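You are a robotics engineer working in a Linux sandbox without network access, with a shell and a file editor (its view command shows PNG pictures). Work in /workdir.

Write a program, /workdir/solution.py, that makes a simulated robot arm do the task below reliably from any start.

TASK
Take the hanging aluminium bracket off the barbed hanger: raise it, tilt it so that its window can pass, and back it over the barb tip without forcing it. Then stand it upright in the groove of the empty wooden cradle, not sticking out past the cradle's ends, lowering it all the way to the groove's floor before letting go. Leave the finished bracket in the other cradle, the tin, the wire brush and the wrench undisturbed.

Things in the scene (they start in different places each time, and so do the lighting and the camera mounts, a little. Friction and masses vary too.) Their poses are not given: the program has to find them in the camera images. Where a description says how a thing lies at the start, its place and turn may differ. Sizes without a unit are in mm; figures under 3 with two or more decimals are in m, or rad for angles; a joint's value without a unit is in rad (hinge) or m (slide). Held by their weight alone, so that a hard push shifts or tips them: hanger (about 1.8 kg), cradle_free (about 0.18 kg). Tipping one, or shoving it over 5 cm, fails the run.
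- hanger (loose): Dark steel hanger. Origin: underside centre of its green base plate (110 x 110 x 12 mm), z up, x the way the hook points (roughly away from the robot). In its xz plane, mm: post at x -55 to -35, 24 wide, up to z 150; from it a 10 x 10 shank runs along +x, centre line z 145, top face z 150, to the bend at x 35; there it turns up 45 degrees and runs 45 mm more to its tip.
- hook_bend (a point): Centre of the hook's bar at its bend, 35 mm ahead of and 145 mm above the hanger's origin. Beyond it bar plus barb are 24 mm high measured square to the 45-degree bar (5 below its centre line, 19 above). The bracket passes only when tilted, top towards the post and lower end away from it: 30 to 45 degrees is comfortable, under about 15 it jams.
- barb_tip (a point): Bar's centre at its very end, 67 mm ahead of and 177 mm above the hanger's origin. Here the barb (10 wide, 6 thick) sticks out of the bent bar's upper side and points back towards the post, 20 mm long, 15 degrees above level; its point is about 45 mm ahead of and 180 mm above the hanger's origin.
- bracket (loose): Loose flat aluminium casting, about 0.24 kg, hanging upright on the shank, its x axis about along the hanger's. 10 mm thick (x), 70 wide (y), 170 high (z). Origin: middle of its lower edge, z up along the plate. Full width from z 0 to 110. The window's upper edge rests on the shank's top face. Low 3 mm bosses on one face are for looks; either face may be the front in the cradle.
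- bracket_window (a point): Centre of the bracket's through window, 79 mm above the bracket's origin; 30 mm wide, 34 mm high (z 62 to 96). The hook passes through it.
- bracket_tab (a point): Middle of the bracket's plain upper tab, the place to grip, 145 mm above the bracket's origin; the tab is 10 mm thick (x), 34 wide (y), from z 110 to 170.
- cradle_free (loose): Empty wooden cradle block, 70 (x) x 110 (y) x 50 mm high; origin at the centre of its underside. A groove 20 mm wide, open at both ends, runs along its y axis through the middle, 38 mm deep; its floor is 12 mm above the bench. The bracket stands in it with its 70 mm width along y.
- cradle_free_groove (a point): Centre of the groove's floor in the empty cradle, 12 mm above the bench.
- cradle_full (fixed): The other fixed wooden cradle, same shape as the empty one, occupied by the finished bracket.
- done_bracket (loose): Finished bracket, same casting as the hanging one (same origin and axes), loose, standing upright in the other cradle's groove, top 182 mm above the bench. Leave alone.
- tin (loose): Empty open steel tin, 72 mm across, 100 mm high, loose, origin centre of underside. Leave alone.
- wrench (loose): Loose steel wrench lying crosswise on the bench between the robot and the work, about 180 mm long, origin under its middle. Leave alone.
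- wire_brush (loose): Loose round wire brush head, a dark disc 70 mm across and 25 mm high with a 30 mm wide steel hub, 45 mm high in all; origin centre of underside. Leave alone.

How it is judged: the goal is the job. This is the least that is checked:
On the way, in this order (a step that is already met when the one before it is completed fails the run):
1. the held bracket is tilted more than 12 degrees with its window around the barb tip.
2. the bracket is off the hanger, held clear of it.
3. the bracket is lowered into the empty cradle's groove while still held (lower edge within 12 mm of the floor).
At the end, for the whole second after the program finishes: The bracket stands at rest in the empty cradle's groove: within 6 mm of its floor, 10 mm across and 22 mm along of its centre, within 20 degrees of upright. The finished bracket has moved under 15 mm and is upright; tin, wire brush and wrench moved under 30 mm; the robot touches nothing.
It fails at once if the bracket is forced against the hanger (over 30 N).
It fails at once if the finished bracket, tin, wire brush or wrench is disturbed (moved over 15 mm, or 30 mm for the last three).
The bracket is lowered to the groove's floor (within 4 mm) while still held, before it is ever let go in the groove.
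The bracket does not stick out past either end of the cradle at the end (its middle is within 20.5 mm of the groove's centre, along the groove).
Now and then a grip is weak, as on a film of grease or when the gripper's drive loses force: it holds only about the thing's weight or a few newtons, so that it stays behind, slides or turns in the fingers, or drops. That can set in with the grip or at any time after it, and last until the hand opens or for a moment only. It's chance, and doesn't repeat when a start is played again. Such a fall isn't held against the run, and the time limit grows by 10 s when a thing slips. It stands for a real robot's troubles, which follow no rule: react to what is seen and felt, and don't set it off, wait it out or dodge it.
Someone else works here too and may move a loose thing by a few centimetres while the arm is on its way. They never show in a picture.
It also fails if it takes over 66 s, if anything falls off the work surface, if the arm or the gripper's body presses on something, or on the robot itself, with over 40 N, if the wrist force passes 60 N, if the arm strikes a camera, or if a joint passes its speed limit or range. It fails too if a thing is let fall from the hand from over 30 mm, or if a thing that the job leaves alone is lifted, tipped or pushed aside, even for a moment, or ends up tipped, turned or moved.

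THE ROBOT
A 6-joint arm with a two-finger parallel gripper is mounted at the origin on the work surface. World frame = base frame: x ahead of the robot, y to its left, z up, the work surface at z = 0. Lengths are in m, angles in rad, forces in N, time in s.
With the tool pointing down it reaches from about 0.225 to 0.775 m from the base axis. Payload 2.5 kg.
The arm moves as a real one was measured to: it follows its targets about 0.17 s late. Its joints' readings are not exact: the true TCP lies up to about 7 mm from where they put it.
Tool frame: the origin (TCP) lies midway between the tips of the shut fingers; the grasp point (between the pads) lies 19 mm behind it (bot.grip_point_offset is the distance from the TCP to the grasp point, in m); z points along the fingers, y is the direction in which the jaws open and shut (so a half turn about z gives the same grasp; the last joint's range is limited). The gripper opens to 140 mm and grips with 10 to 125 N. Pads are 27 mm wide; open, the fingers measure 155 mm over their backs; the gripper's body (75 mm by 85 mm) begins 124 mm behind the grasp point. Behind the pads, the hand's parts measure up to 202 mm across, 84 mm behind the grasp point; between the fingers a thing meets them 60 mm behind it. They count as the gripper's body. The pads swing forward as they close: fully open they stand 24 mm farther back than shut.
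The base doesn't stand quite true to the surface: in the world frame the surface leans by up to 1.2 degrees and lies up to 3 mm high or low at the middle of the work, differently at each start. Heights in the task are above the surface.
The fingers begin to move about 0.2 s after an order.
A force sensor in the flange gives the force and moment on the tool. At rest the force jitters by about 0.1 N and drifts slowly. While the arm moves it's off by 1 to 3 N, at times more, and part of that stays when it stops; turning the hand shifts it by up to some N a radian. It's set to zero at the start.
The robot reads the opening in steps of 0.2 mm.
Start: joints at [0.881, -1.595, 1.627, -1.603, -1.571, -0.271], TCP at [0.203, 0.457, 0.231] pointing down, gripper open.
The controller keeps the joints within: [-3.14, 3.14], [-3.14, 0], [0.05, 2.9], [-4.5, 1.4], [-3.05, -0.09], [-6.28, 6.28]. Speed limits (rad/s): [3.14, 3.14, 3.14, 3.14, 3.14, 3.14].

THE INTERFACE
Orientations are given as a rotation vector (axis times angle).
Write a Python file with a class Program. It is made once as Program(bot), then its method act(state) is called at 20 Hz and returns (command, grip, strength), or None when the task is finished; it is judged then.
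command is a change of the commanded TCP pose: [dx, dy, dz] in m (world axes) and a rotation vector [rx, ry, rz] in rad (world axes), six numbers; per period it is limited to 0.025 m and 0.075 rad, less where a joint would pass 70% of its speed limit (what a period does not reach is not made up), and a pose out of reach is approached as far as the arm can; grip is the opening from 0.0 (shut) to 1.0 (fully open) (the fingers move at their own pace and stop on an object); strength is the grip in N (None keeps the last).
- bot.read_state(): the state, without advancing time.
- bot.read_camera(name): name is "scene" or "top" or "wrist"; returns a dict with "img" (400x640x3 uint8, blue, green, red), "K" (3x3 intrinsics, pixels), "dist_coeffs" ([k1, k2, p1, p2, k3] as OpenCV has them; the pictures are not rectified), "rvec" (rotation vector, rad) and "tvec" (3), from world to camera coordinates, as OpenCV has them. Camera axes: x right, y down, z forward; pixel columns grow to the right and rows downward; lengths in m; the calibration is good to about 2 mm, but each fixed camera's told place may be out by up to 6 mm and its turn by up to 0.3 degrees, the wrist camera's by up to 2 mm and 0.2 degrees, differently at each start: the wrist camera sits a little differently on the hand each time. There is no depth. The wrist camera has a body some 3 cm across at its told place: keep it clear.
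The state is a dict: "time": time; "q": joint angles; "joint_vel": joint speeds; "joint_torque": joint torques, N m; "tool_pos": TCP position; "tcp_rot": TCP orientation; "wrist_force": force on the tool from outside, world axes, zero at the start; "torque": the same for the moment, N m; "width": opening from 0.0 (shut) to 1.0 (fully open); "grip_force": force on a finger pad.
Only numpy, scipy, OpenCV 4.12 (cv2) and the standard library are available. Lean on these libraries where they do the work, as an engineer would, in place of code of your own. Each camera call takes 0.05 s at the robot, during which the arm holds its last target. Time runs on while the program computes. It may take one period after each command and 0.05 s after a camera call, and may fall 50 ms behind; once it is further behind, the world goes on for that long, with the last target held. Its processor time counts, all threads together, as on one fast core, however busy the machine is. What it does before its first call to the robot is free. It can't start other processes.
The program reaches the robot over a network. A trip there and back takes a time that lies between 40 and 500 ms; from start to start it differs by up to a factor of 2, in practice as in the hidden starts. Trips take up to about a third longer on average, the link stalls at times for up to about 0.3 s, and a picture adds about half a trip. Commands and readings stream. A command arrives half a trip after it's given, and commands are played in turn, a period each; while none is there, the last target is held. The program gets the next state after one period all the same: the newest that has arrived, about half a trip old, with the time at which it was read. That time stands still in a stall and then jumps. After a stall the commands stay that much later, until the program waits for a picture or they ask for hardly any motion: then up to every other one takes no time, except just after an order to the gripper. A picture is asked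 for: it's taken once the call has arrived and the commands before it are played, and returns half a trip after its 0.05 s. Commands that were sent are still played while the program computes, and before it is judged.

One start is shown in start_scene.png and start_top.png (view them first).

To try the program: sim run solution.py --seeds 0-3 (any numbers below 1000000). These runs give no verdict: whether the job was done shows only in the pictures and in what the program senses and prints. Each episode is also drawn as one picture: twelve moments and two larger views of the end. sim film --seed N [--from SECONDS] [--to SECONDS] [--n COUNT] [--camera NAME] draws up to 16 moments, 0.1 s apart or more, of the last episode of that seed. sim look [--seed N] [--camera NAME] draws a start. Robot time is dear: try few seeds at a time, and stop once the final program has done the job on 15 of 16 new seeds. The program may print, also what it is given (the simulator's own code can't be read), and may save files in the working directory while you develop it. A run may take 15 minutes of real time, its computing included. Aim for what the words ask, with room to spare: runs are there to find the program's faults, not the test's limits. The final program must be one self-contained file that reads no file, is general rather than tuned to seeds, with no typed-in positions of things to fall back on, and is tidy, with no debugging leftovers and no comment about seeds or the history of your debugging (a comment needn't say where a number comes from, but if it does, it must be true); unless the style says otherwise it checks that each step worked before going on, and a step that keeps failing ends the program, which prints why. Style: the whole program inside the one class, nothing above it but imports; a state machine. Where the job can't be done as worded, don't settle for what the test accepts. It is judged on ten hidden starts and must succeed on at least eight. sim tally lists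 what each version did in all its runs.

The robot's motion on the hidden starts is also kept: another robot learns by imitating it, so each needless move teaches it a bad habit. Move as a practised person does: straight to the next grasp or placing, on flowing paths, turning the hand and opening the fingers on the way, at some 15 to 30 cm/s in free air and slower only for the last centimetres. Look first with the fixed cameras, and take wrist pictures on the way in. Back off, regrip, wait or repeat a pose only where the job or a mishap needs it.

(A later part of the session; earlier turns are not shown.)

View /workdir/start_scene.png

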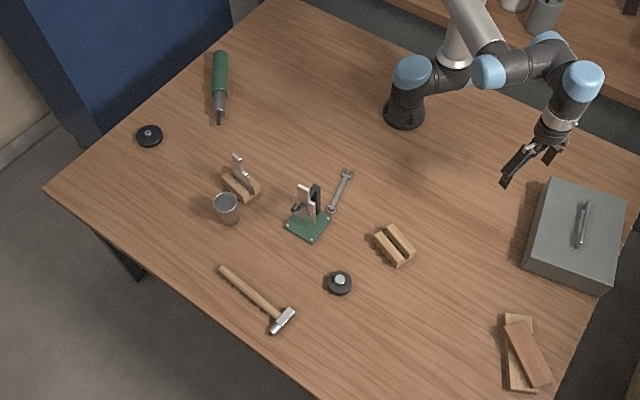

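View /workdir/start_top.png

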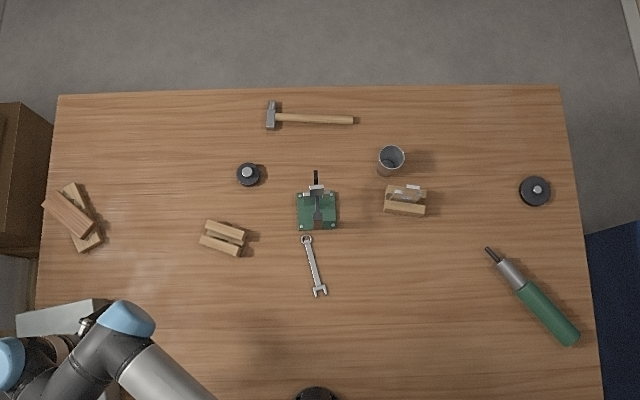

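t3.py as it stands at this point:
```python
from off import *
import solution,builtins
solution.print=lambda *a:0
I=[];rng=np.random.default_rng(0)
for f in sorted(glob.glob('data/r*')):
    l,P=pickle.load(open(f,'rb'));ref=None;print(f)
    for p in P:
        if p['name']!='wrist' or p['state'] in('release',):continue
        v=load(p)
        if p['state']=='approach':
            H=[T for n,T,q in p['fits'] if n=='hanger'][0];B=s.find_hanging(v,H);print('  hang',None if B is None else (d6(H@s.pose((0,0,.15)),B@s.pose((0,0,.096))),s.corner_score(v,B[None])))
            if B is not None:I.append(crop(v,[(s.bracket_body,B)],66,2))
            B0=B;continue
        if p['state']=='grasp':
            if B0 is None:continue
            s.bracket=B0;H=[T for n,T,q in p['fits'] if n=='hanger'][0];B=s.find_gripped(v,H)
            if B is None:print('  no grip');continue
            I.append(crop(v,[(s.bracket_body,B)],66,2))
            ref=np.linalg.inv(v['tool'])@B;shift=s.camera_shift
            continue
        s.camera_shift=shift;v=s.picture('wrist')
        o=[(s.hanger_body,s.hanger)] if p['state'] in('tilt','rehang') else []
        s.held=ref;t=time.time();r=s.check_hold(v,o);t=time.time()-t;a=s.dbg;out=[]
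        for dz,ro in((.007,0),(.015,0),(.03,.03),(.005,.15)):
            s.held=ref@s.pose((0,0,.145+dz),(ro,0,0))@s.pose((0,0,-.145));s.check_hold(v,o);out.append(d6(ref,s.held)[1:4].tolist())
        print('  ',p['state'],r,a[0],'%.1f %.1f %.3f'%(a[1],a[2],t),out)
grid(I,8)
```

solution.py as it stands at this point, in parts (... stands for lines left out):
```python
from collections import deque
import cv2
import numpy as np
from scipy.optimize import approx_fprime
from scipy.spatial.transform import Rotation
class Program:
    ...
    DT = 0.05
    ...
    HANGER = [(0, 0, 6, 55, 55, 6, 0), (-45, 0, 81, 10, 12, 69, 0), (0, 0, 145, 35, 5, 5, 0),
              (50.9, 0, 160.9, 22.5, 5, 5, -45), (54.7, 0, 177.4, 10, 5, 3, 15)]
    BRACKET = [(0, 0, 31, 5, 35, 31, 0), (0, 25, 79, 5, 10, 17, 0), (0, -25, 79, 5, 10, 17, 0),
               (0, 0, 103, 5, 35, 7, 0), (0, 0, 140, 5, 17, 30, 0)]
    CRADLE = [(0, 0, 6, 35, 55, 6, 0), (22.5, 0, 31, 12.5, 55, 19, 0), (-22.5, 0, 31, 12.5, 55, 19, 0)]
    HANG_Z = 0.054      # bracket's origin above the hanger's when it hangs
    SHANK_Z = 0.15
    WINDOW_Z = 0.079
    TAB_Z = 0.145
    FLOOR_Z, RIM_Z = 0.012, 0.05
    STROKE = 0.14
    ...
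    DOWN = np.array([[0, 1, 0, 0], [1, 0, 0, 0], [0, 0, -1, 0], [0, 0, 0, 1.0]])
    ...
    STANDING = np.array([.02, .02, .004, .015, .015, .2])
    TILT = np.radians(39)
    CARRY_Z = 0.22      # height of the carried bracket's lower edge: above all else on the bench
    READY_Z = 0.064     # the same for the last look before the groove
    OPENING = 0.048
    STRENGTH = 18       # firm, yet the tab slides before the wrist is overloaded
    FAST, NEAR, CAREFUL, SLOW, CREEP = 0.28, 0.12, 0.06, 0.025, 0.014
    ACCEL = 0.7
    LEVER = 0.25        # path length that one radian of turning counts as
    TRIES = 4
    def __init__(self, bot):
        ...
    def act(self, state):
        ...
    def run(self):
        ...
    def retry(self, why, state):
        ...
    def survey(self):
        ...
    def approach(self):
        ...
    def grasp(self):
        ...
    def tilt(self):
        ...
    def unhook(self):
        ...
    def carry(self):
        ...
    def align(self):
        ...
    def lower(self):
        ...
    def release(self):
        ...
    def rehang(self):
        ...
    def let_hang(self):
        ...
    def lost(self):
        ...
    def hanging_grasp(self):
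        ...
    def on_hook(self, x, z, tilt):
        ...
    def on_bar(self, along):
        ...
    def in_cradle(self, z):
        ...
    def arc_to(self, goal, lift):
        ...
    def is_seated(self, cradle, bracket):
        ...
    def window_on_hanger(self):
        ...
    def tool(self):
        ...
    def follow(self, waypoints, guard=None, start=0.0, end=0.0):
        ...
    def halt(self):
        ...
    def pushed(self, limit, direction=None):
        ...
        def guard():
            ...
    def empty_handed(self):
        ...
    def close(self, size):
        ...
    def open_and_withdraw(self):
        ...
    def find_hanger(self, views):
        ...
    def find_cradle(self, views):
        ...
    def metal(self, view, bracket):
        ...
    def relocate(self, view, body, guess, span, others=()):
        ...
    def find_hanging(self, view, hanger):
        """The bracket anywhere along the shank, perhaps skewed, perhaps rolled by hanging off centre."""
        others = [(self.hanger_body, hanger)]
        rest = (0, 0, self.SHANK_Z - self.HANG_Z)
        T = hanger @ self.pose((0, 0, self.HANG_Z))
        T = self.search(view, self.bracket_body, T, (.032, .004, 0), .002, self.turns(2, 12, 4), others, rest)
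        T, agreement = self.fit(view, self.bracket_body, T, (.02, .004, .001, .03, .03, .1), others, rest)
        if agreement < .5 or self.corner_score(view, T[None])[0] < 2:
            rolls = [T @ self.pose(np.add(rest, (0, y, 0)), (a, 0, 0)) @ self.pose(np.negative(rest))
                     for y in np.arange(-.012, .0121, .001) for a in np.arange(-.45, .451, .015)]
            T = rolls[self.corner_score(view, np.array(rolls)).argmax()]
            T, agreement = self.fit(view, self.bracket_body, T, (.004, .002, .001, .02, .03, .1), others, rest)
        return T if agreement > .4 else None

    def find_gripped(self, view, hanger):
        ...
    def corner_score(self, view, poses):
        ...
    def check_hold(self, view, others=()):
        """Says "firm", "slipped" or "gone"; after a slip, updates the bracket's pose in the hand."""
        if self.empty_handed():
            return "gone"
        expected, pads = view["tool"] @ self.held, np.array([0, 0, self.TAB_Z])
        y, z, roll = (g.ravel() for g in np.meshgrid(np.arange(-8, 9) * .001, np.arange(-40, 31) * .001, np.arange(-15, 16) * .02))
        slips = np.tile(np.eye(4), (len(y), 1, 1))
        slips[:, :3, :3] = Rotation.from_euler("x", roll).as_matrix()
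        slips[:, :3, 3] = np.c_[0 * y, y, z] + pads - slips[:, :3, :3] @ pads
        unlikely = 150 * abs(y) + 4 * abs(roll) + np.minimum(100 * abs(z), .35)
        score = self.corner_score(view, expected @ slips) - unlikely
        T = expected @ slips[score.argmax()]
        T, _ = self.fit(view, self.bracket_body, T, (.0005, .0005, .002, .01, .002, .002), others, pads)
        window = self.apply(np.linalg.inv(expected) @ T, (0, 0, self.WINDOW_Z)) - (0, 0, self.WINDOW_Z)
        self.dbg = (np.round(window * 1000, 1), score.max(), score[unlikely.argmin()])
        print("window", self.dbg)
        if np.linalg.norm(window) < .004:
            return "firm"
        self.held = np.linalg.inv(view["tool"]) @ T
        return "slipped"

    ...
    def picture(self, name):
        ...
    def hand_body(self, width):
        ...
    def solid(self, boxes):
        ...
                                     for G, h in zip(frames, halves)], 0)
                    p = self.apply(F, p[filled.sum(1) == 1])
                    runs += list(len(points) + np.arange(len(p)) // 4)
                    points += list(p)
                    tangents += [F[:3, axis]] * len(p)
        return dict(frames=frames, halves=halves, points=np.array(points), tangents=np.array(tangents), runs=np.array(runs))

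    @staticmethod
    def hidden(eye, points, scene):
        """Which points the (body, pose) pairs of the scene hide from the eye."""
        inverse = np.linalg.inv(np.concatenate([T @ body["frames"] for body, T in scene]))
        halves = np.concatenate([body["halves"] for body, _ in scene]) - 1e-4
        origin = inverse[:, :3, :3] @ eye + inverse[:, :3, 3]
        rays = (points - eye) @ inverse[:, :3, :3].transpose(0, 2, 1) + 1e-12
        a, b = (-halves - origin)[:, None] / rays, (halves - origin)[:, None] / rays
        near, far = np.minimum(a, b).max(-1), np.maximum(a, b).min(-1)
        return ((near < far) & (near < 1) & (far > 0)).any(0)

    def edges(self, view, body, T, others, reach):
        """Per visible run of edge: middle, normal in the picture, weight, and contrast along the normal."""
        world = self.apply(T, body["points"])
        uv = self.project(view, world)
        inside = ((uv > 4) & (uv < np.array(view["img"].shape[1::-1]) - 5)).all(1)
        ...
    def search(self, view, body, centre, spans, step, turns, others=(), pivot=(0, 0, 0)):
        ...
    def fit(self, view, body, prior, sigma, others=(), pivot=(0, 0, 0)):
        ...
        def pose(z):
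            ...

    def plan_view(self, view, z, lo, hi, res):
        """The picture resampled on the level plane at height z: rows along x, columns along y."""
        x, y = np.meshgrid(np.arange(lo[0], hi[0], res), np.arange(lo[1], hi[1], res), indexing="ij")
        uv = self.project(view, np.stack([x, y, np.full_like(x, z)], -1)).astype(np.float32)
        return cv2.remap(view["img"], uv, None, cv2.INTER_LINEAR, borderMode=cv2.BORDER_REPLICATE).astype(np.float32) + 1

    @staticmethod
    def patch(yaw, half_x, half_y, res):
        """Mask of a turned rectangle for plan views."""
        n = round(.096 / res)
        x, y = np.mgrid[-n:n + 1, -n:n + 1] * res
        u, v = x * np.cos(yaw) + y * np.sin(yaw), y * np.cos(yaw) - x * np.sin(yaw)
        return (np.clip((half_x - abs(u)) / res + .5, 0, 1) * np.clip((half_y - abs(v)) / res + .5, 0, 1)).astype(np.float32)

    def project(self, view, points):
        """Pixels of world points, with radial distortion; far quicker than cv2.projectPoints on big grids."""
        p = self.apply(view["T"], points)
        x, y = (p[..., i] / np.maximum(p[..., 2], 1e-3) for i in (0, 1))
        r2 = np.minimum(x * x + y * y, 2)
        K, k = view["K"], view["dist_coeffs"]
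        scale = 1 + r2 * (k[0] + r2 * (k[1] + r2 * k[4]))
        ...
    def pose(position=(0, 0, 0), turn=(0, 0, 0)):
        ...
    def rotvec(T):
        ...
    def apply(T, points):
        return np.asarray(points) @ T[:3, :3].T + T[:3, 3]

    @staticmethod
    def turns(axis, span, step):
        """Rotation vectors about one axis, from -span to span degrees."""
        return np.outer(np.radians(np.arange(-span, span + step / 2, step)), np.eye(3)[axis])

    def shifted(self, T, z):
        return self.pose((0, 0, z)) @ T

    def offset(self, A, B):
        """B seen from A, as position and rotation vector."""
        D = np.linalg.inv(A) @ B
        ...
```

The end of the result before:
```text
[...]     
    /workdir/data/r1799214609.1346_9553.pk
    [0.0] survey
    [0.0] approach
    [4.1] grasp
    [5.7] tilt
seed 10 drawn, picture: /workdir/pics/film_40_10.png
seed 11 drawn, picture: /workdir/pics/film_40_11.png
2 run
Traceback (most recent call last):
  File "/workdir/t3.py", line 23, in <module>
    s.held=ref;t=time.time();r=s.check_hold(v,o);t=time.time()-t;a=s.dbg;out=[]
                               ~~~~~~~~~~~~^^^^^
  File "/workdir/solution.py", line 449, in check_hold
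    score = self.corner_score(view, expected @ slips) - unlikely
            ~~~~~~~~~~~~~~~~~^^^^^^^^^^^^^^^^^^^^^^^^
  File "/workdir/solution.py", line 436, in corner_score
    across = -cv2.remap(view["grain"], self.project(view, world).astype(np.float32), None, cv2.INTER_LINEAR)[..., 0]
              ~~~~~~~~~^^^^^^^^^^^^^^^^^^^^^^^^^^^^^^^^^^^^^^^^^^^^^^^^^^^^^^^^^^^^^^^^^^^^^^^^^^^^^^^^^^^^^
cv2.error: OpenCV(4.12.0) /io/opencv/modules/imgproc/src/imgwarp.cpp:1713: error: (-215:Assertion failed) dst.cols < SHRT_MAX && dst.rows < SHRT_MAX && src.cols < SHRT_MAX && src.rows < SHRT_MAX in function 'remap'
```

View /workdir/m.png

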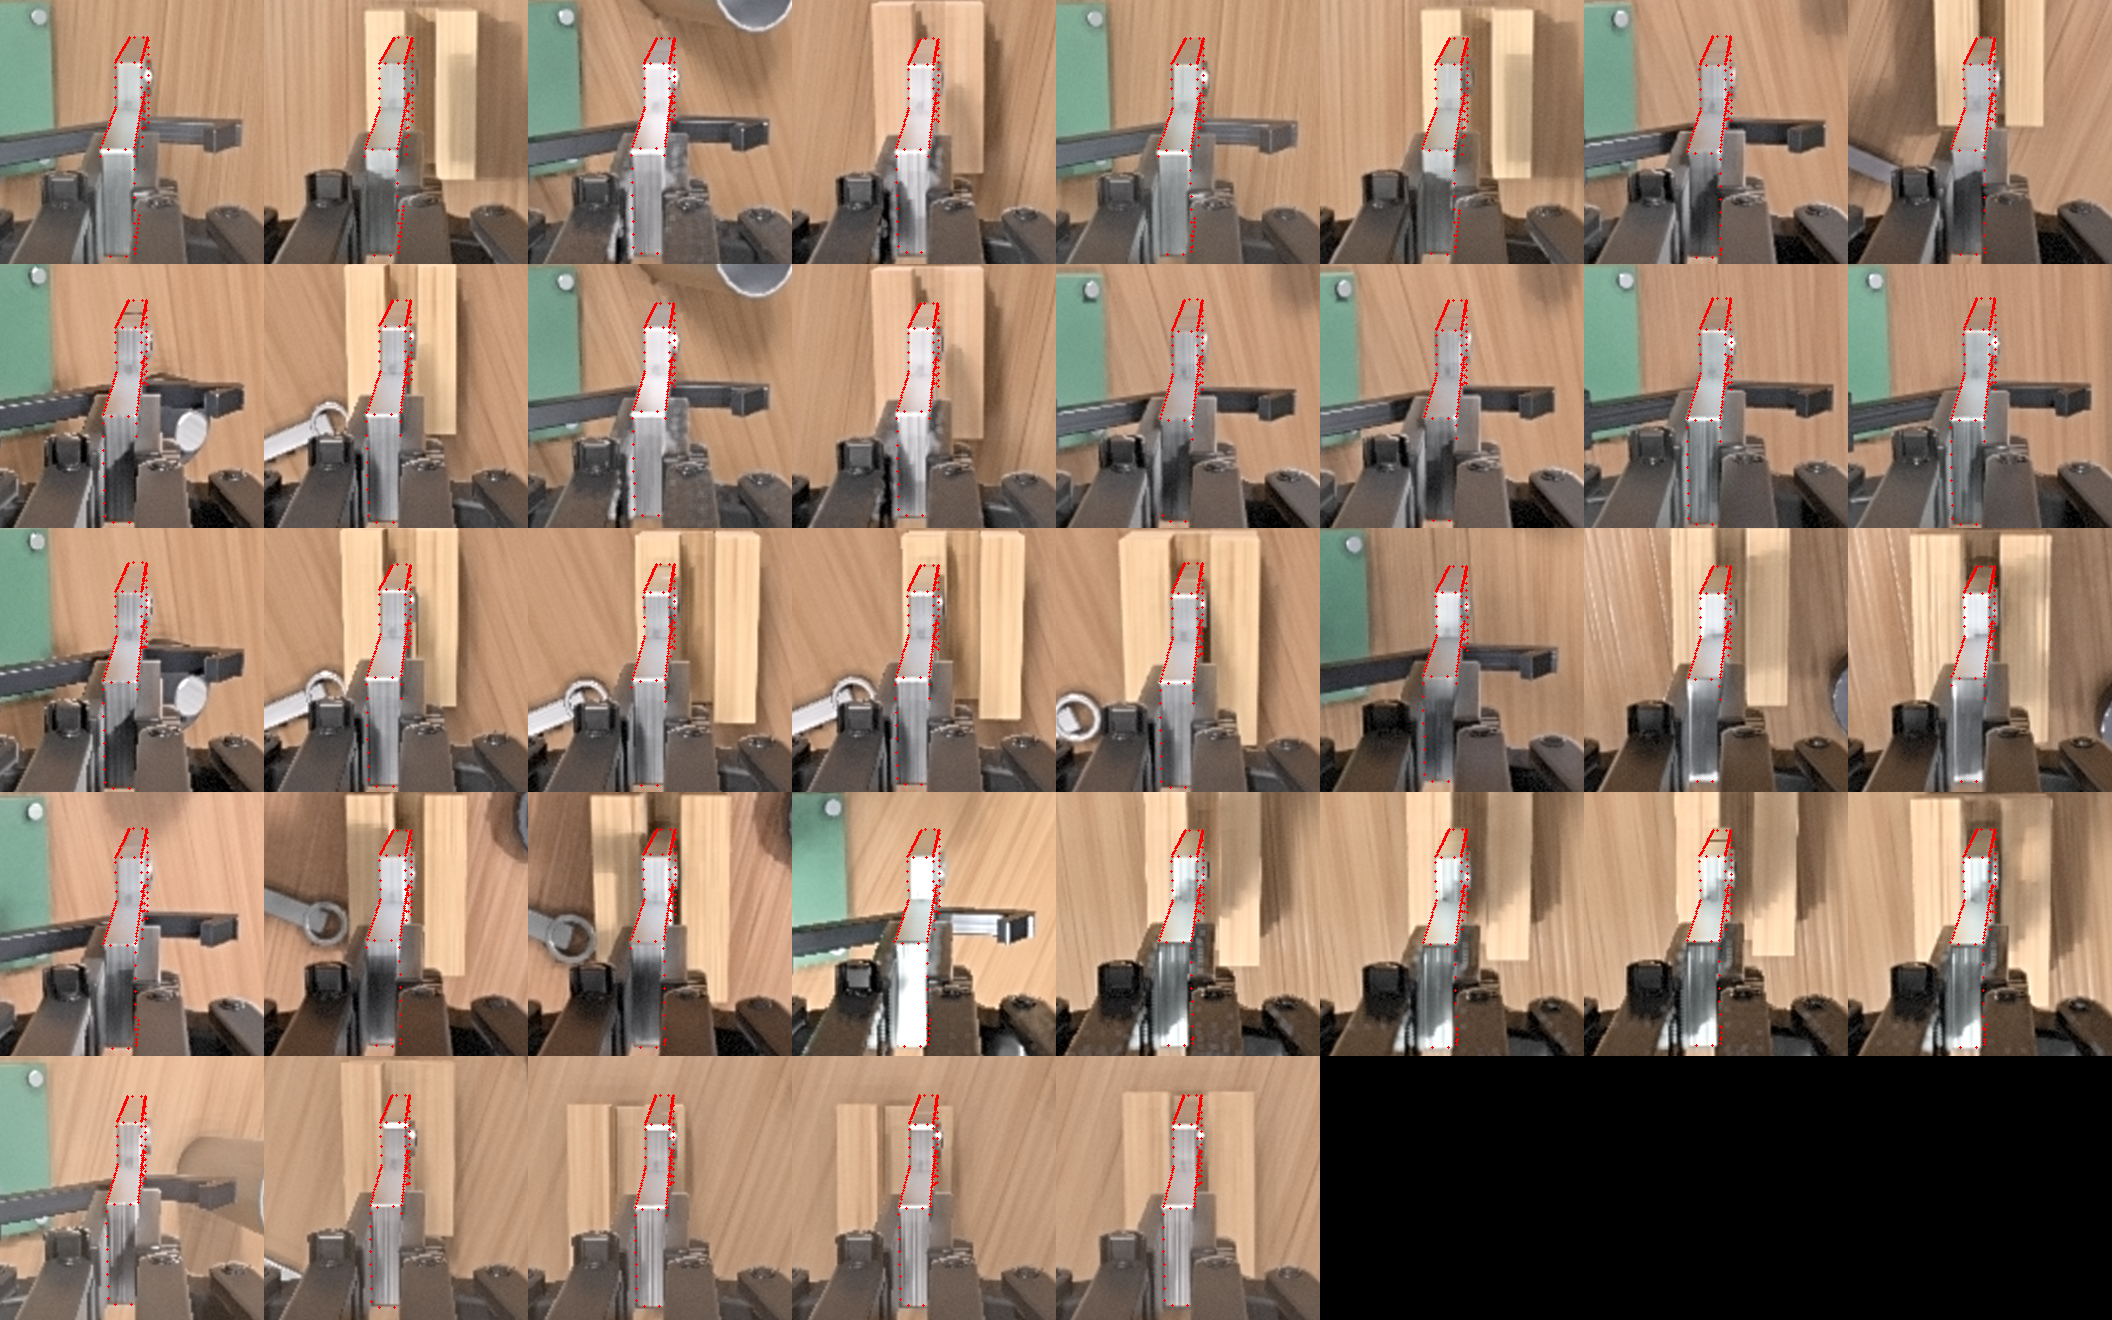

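```bash
cd /workdir; rm data/r1799214609*; python3 - <<'E'
s=open('/workdir/solution.py').read()
def rep(a,b):
    global s
    assert s.count(a)==1,(a,s.count(a));s=s.replace(a,b)
a=s.index("        y, z, roll = (g.ravel()");b=s.index("        unlikely =")
s=s[:a]+"        slips, y, z, roll = self.in_plane(pads, np.arange(-5, 6) * .001, np.arange(-26, 18) * .0015, np.arange(-14, 15) * .02)\n"+s[b:]
a=s.index("            rolls = [T @");b=s.index("            T, agreement = self.fit(view, self.bracket_body, T, (.004, .002")
s=s[:a]+'''            moves, y, _, roll = self.in_plane(rest, np.arange(-12, 13) * .001, [0], np.arange(-30, 31) * .015)
            T = T @ moves[(self.corner_score(view, T @ moves) - 30 * abs(y) - abs(roll)).argmax()]
'''+s[b:]
rep('''    def shifted(self''','''    @staticmethod
    def in_plane(pivot, ys, zs, rolls):
        """Every combination of shifts and turns about the pivot within the yz plane, with its y, z and turn."""
        y, z, roll = (grid.ravel() for grid in np.meshgrid(ys, zs, rolls))
        moves = np.tile(np.eye(4), (len(y), 1, 1))
        moves[:, :3, :3] = Rotation.from_rotvec(np.outer(roll, (1, 0, 0))).as_matrix()
        moves[:, :3, 3] = np.c_[0 * y, y, z] + pivot - moves[:, :3, :3] @ pivot
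        return moves, y, z, roll

    def shifted(self''')
open('/workdir/solution.py','w').write(s)
E
OMP_NUM_THREADS=1 python3 t3.py
```

View /workdir/m.png

```text
data/r1799214223.8287.pk
  hang (array([-6.7, -1.8, -0.4, -1.6,  0.4, -2.5]), array([1.56], dtype=float32))
   tilt firm [0.3 1.2 0.1] 1.9 1.7 0.014 [[0.0, 7.0, 0.0], [1.5, 0.4, 0.2], [2.0, -0.2, 0.5], [1.9, -0.3, 0.5]]
   carry firm [0.2 0.1 0.4] 2.0 2.0 0.013 [[0.0, 0.2, 0.0], [0.2, 0.4, 0.1], [0.5, 1.3, 0.1], [16.9, 7.6, 8.0]]
data/r1799214223.8644.pk
  hang (array([-7.5,  0.9, -0. , -0.1, -0.2,  2.8]), array([2.16], dtype=float32))
   tilt firm [ 0.2 -0.1  0.3] 2.0 2.0 0.015 [[-0.0, 7.0, 0.0], [-0.5, 0.3, -0.3], [-0.4, 2.5, -0.5], [-0.4, 3.1, -0.6]]
   carry firm [ 0.2 -0.2 -0.3] 2.0 2.0 0.014 [[-0.0, 7.0, 0.0], [-0.5, -0.3, -0.2], [-0.3, 3.3, -0.5], [-0.2, 4.8, -0.6]]
data/r1799214251.5915.pk
  hang (array([-6.3,  0. , -0.3,  0.1, -0. , -1.9]), array([2.02], dtype=float32))
   tilt firm [0.4 0.8 0.1] 2.0 1.9 0.014 [[0.6, -1.3, 0.1], [0.6, -1.2, 0.1], [1.2, -0.2, 0.2], [0.5, 3.4, -0.5]]
   align firm [ 0.1 -0.4 -0.1] 2.1 2.1 0.013 [[-0.7, -0.2, -0.2], [-0.7, -0.1, -0.2], [-0.4, -0.5, -0.1], [15.9, 4.9, 7.5]]
data/r1799214251.7168.pk
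  hang (array([ 8.1,  0.6,  0. , -0.5,  0.6, -0.8]), array([2.07], dtype=float32))
   tilt firm [0.1 0.4 0.8] 1.4 1.4 0.014 [[-0.0, 7.0, 0.0], [3.9, -0.1, 1.4], [4.6, 1.2, 1.5], [4.6, 1.1, 1.5]]
   align firm [0.2 0.6 1. ] 1.9 1.9 0.013 [[1.1, 2.8, 0.0], [1.2, 2.5, 0.1], [1.2, 2.2, 0.1], [0.8, 4.8, -0.4]]
data/r1799214251.7400.pk
  hang (array([ 6.7, -2.4,  0.3, -2.4,  2. , -0.2]), array([1.3], dtype=float32))
   tilt firm [-0.2  2.2  0.9] 1.1 1.0 0.014 [[-17.2, 7.3, -6.8], [-0.8, 1.9, -0.4], [5.5, 2.1, 1.8], [6.9, 1.1, 2.5]]
   align firm [-0.2  0.5 -0.1] 1.1 1.0 0.014 [[-0.0, 7.0, 0.0], [5.6, 0.6, 2.2], [5.4, 2.9, 1.7], [5.4, 3.5, 1.6]]
data/r1799214251.8020.pk
  hang (array([-7.9,  0.5,  0. , -0.3,  0.3,  2.6]), array([2.12], dtype=float32))
   tilt firm [ 0.2  0.1 -1.3] 1.8 1.8 0.015 [[-0.4, -1.9, -0.3], [-0.4, -1.7, -0.3], [-0.4, -0.1, -0.5], [-0.4, -0.2, -0.5]]
   align firm [ 0.3  0.4 -0.6] 1.8 1.6 0.014 [[-0.0, 7.0, 0.0], [-0.4, -2.5, -0.2], [-0.2, -0.5, -0.4], [-0.3, -0.7, -0.4]]
data/r1799214430.8028.pk
  hang (array([ 7.4,  0.3, -0.1, -0.2,  0.4, -0.6]), array([2.17], dtype=float32))
   tilt firm [ 0.2 -0.1 -0.2] 1.4 1.4 0.014 [[3.5, -1.0, 1.3], [3.6, -0.8, 1.3], [5.1, 0.7, 1.6], [6.8, -0.2, 2.4]]
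   rehang firm [ 0.3 -0.  -0. ] 1.5 1.5 0.015 [[-0.3, -0.2, -0.1], [3.9, -1.2, 1.3], [4.9, 0.9, 1.5], [6.9, -0.1, 2.4]]
  hang (array([ 11.1,   1.3,  -0.7, -11.6,   1.1,   0.1]), array([1.54], dtype=float32))
   tilt firm [ 0.1  0.  -0.4] 0.5 0.5 0.014 [[-0.0, 7.0, 0.0], [-0.0, 15.0, 0.0], [4.3, 30.1, 1.7], [18.4, -30.2, 5.1]]
   align firm [0.1 0.2 0.1] 0.4 0.4 0.013 [[-0.0, 7.0, 0.0], [-0.0, 15.0, 0.0], [4.3, 30.1, 1.7], [18.8, -32.5, 5.2]]
   lower slipped [ -0.1  -2.9 -39.6] 0.5 0.3 0.013 [[-0.0, 7.0, 0.0], [-0.0, 15.0, 0.0], [-2.1, -4.7, -3.0], [18.3, -30.1, 5.0]]
data/r1799214430.8034.pk
  hang (array([-10.5,  -1.5,   0.2,  -2. ,   3. ,  -1.8]), array([1.18], dtype=float32))
   tilt firm [0.  1.4 2.4] 1.8 1.6 0.014 [[0.0, 7.0, 0.0], [3.0, 2.7, 1.2], [4.0, 3.6, 1.4], [3.6, 2.8, 1.4]]
   rehang firm [0.1 1.4 2.3] 1.9 1.8 0.015 [[0.0, 7.0, 0.0], [1.5, 3.1, 0.6], [2.2, 4.0, 0.7], [3.6, 2.7, 1.4]]
  hang (array([ 11.7,  10.6,   0.3, -16.2,  -0.1,   0. ]), array([2.57], dtype=float32))
  hang (array([  0.7,  10.7,  -0. , -16.9,   1.7,   0.6]), array([1.73], dtype=float32))
  hang (array([  1. ,  10.8,  -0.5, -16.5,   1.2,   0.1]), array([1.94], dtype=float32))
  hang (array([  0.9,  10.6,   0.4, -16.5,   1.1,   0.8]), array([1.96], dtype=float32))
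data/r1799214430.8038.pk
  hang (array([ 6.2, -3.1,  0.2, -2.5,  2.3,  0.4]), array([1.43], dtype=float32))
   tilt firm [0.  1.3 1.2] 1.5 1.4 0.014 [[2.8, 1.5, 1.1], [1.4, 2.1, 0.5], [4.4, 2.9, 1.5], [3.8, 2.2, 1.4]]
   align firm [0.1 0.2 2.2] 1.7 1.6 0.013 [[-0.0, 7.0, 0.0], [0.6, 2.6, 0.2], [3.3, 2.6, 1.2], [0.2, 4.8, -0.4]]
   lower firm [-0.4  0.7 -0.5] 2.0 2.0 0.013 [[1.4, -0.4, 0.4], [1.4, 1.3, 0.1], [1.6, 0.9, 0.3], [1.2, 2.2, -0.0]]
   align firm [-0.2  0.8 -0.2] 1.8 1.8 0.013 [[1.1, 1.2, 0.1], [1.1, 1.3, 0.0], [1.4, 1.0, 0.2], [20.5, 0.4, 7.3]]
   lower firm [-0.3  2.  -2. ] 1.9 1.8 0.013 [[4.5, -2.1, 1.8], [4.6, -2.0, 1.9], [5.4, 0.1, 1.9], [4.9, -0.5, 1.8]]
data/r1799214443.3344.pk
  hang (array([12.4,  0.2, -0. ,  0. , -1. , -2.8]), array([1.65], dtype=float32))
   tilt firm [0.3 0.4 0.4] 1.6 1.6 0.014 [[0.4, 0.1, -0.0], [0.4, 0.4, -0.0], [-0.3, 2.3, -0.5], [-0.2, 4.6, -0.8]]
   align firm [ 0.   0.  -0.4] 2.3 2.3 0.014 [[0.1, -0.7, 0.1], [0.1, -0.9, 0.1], [0.0, 1.3, -0.2], [0.2, 3.3, -0.3]]
   lower firm [-0.3  0.3  0.1] 2.6 2.6 0.013 [[0.3, -0.1, 0.0], [0.3, 1.5, -0.2], [0.1, 1.5, -0.3], [0.5, 4.1, -0.5]]
data/r1799214446.7260.pk
  hang (array([ 2.8, -0.9, -0.4, -0.9, -0. ,  4.3]), array([1.58], dtype=float32))
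   tilt firm [-0.4  0.6 -1.4] 1.5 1.4 0.015 [[1.4, -1.5, 0.6], [1.4, -1.4, 0.6], [1.8, -0.3, 0.6], [2.0, -0.2, 0.7]]
   align firm [ 0.4  0.1 -0.6] 1.8 1.8 0.014 [[-0.1, -2.4, -0.1], [-0.1, -2.3, -0.1], [0.2, 1.4, -0.3], [8.4, 4.3, 3.7]]
   lower firm [ 0.1  1.2 -0.2] 1.8 1.7 0.014 [[1.0, -2.1, 0.3], [1.0, -1.9, 0.3], [1.5, 1.3, 0.2], [9.0, 6.1, 3.7]]
data/r1799214447.7952.pk
  hang (array([-4.9, -0.1,  0.3, -0.6,  0.4, -4.2]), array([2.2], dtype=float32))
   tilt firm [-0.3 -0.   1.1] 2.0 2.0 0.013 [[0.3, 0.9, 0.2], [0.2, 1.1, 0.2], [0.6, 2.1, 0.2], [0.7, 1.4, 0.3]]
   align firm [ 0.3  0.2 -0.2] 2.2 2.2 0.013 [[0.4, -0.4, 0.2], [0.4, -0.2, 0.2], [0.8, 1.0, 0.1], [0.8, 0.5, 0.2]]
   lower firm [-0.1  1.2 -0.4] 2.3 1.9 0.013 [[2.4, -0.6, 0.9], [2.5, -0.4, 0.9], [2.5, 1.6, 0.7], [2.7, 2.5, 0.7]]
   align firm [-0.1  0.8 -0.5] 1.9 1.9 0.013 [[1.7, -0.6, 0.7], [1.7, -0.9, 0.7], [1.8, 1.2, 0.5], [1.4, 0.6, 0.4]]
   lower firm [-0.2  1.1 -0.4] 2.6 2.1 0.013 [[2.3, -0.5, 0.9], [2.3, -0.8, 0.9], [2.4, 1.3, 0.7], [2.6, 2.4, 0.6]]
data/r1799214450.3682.pk
  hang (array([17. , -1.6,  0.1, -1.8,  0.1,  1.8]), array([1.22], dtype=float32))
   tilt firm [ 0.1  0.3 -0.8] 1.6 1.6 0.013 [[0.5, -1.3, 0.2], [0.5, -1.2, 0.2], [1.2, -0.0, 0.3], [1.1, -0.2, 0.3]]
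   align firm [ 0.   0.8 -0.8] 1.7 1.6 0.013 [[2.9, -3.1, 1.2], [2.9, -2.8, 1.1], [3.8, -3.9, 1.6], [3.7, -3.5, 1.5]]
   lower firm [-0.2  0.9 -0.7] 1.9 1.6 0.013 [[0.8, -0.8, -0.1], [3.0, -3.8, 1.3], [1.6, -1.7, 0.3], [1.4, -1.4, 0.2]]
   align firm [-0.1  0.7 -1.1] 1.9 1.6 0.013 [[0.5, -1.0, -0.2], [0.7, -1.1, -0.0], [1.1, -1.7, 0.2], [1.1, -1.6, 0.1]]
   lower firm [ 0.2  1.3 -3.4] 2.2 1.8 0.014 [[3.0, -3.5, 1.2], [3.0, -3.8, 1.3], [2.7, -1.6, 0.7], [2.7, -1.5, 0.7]]
```

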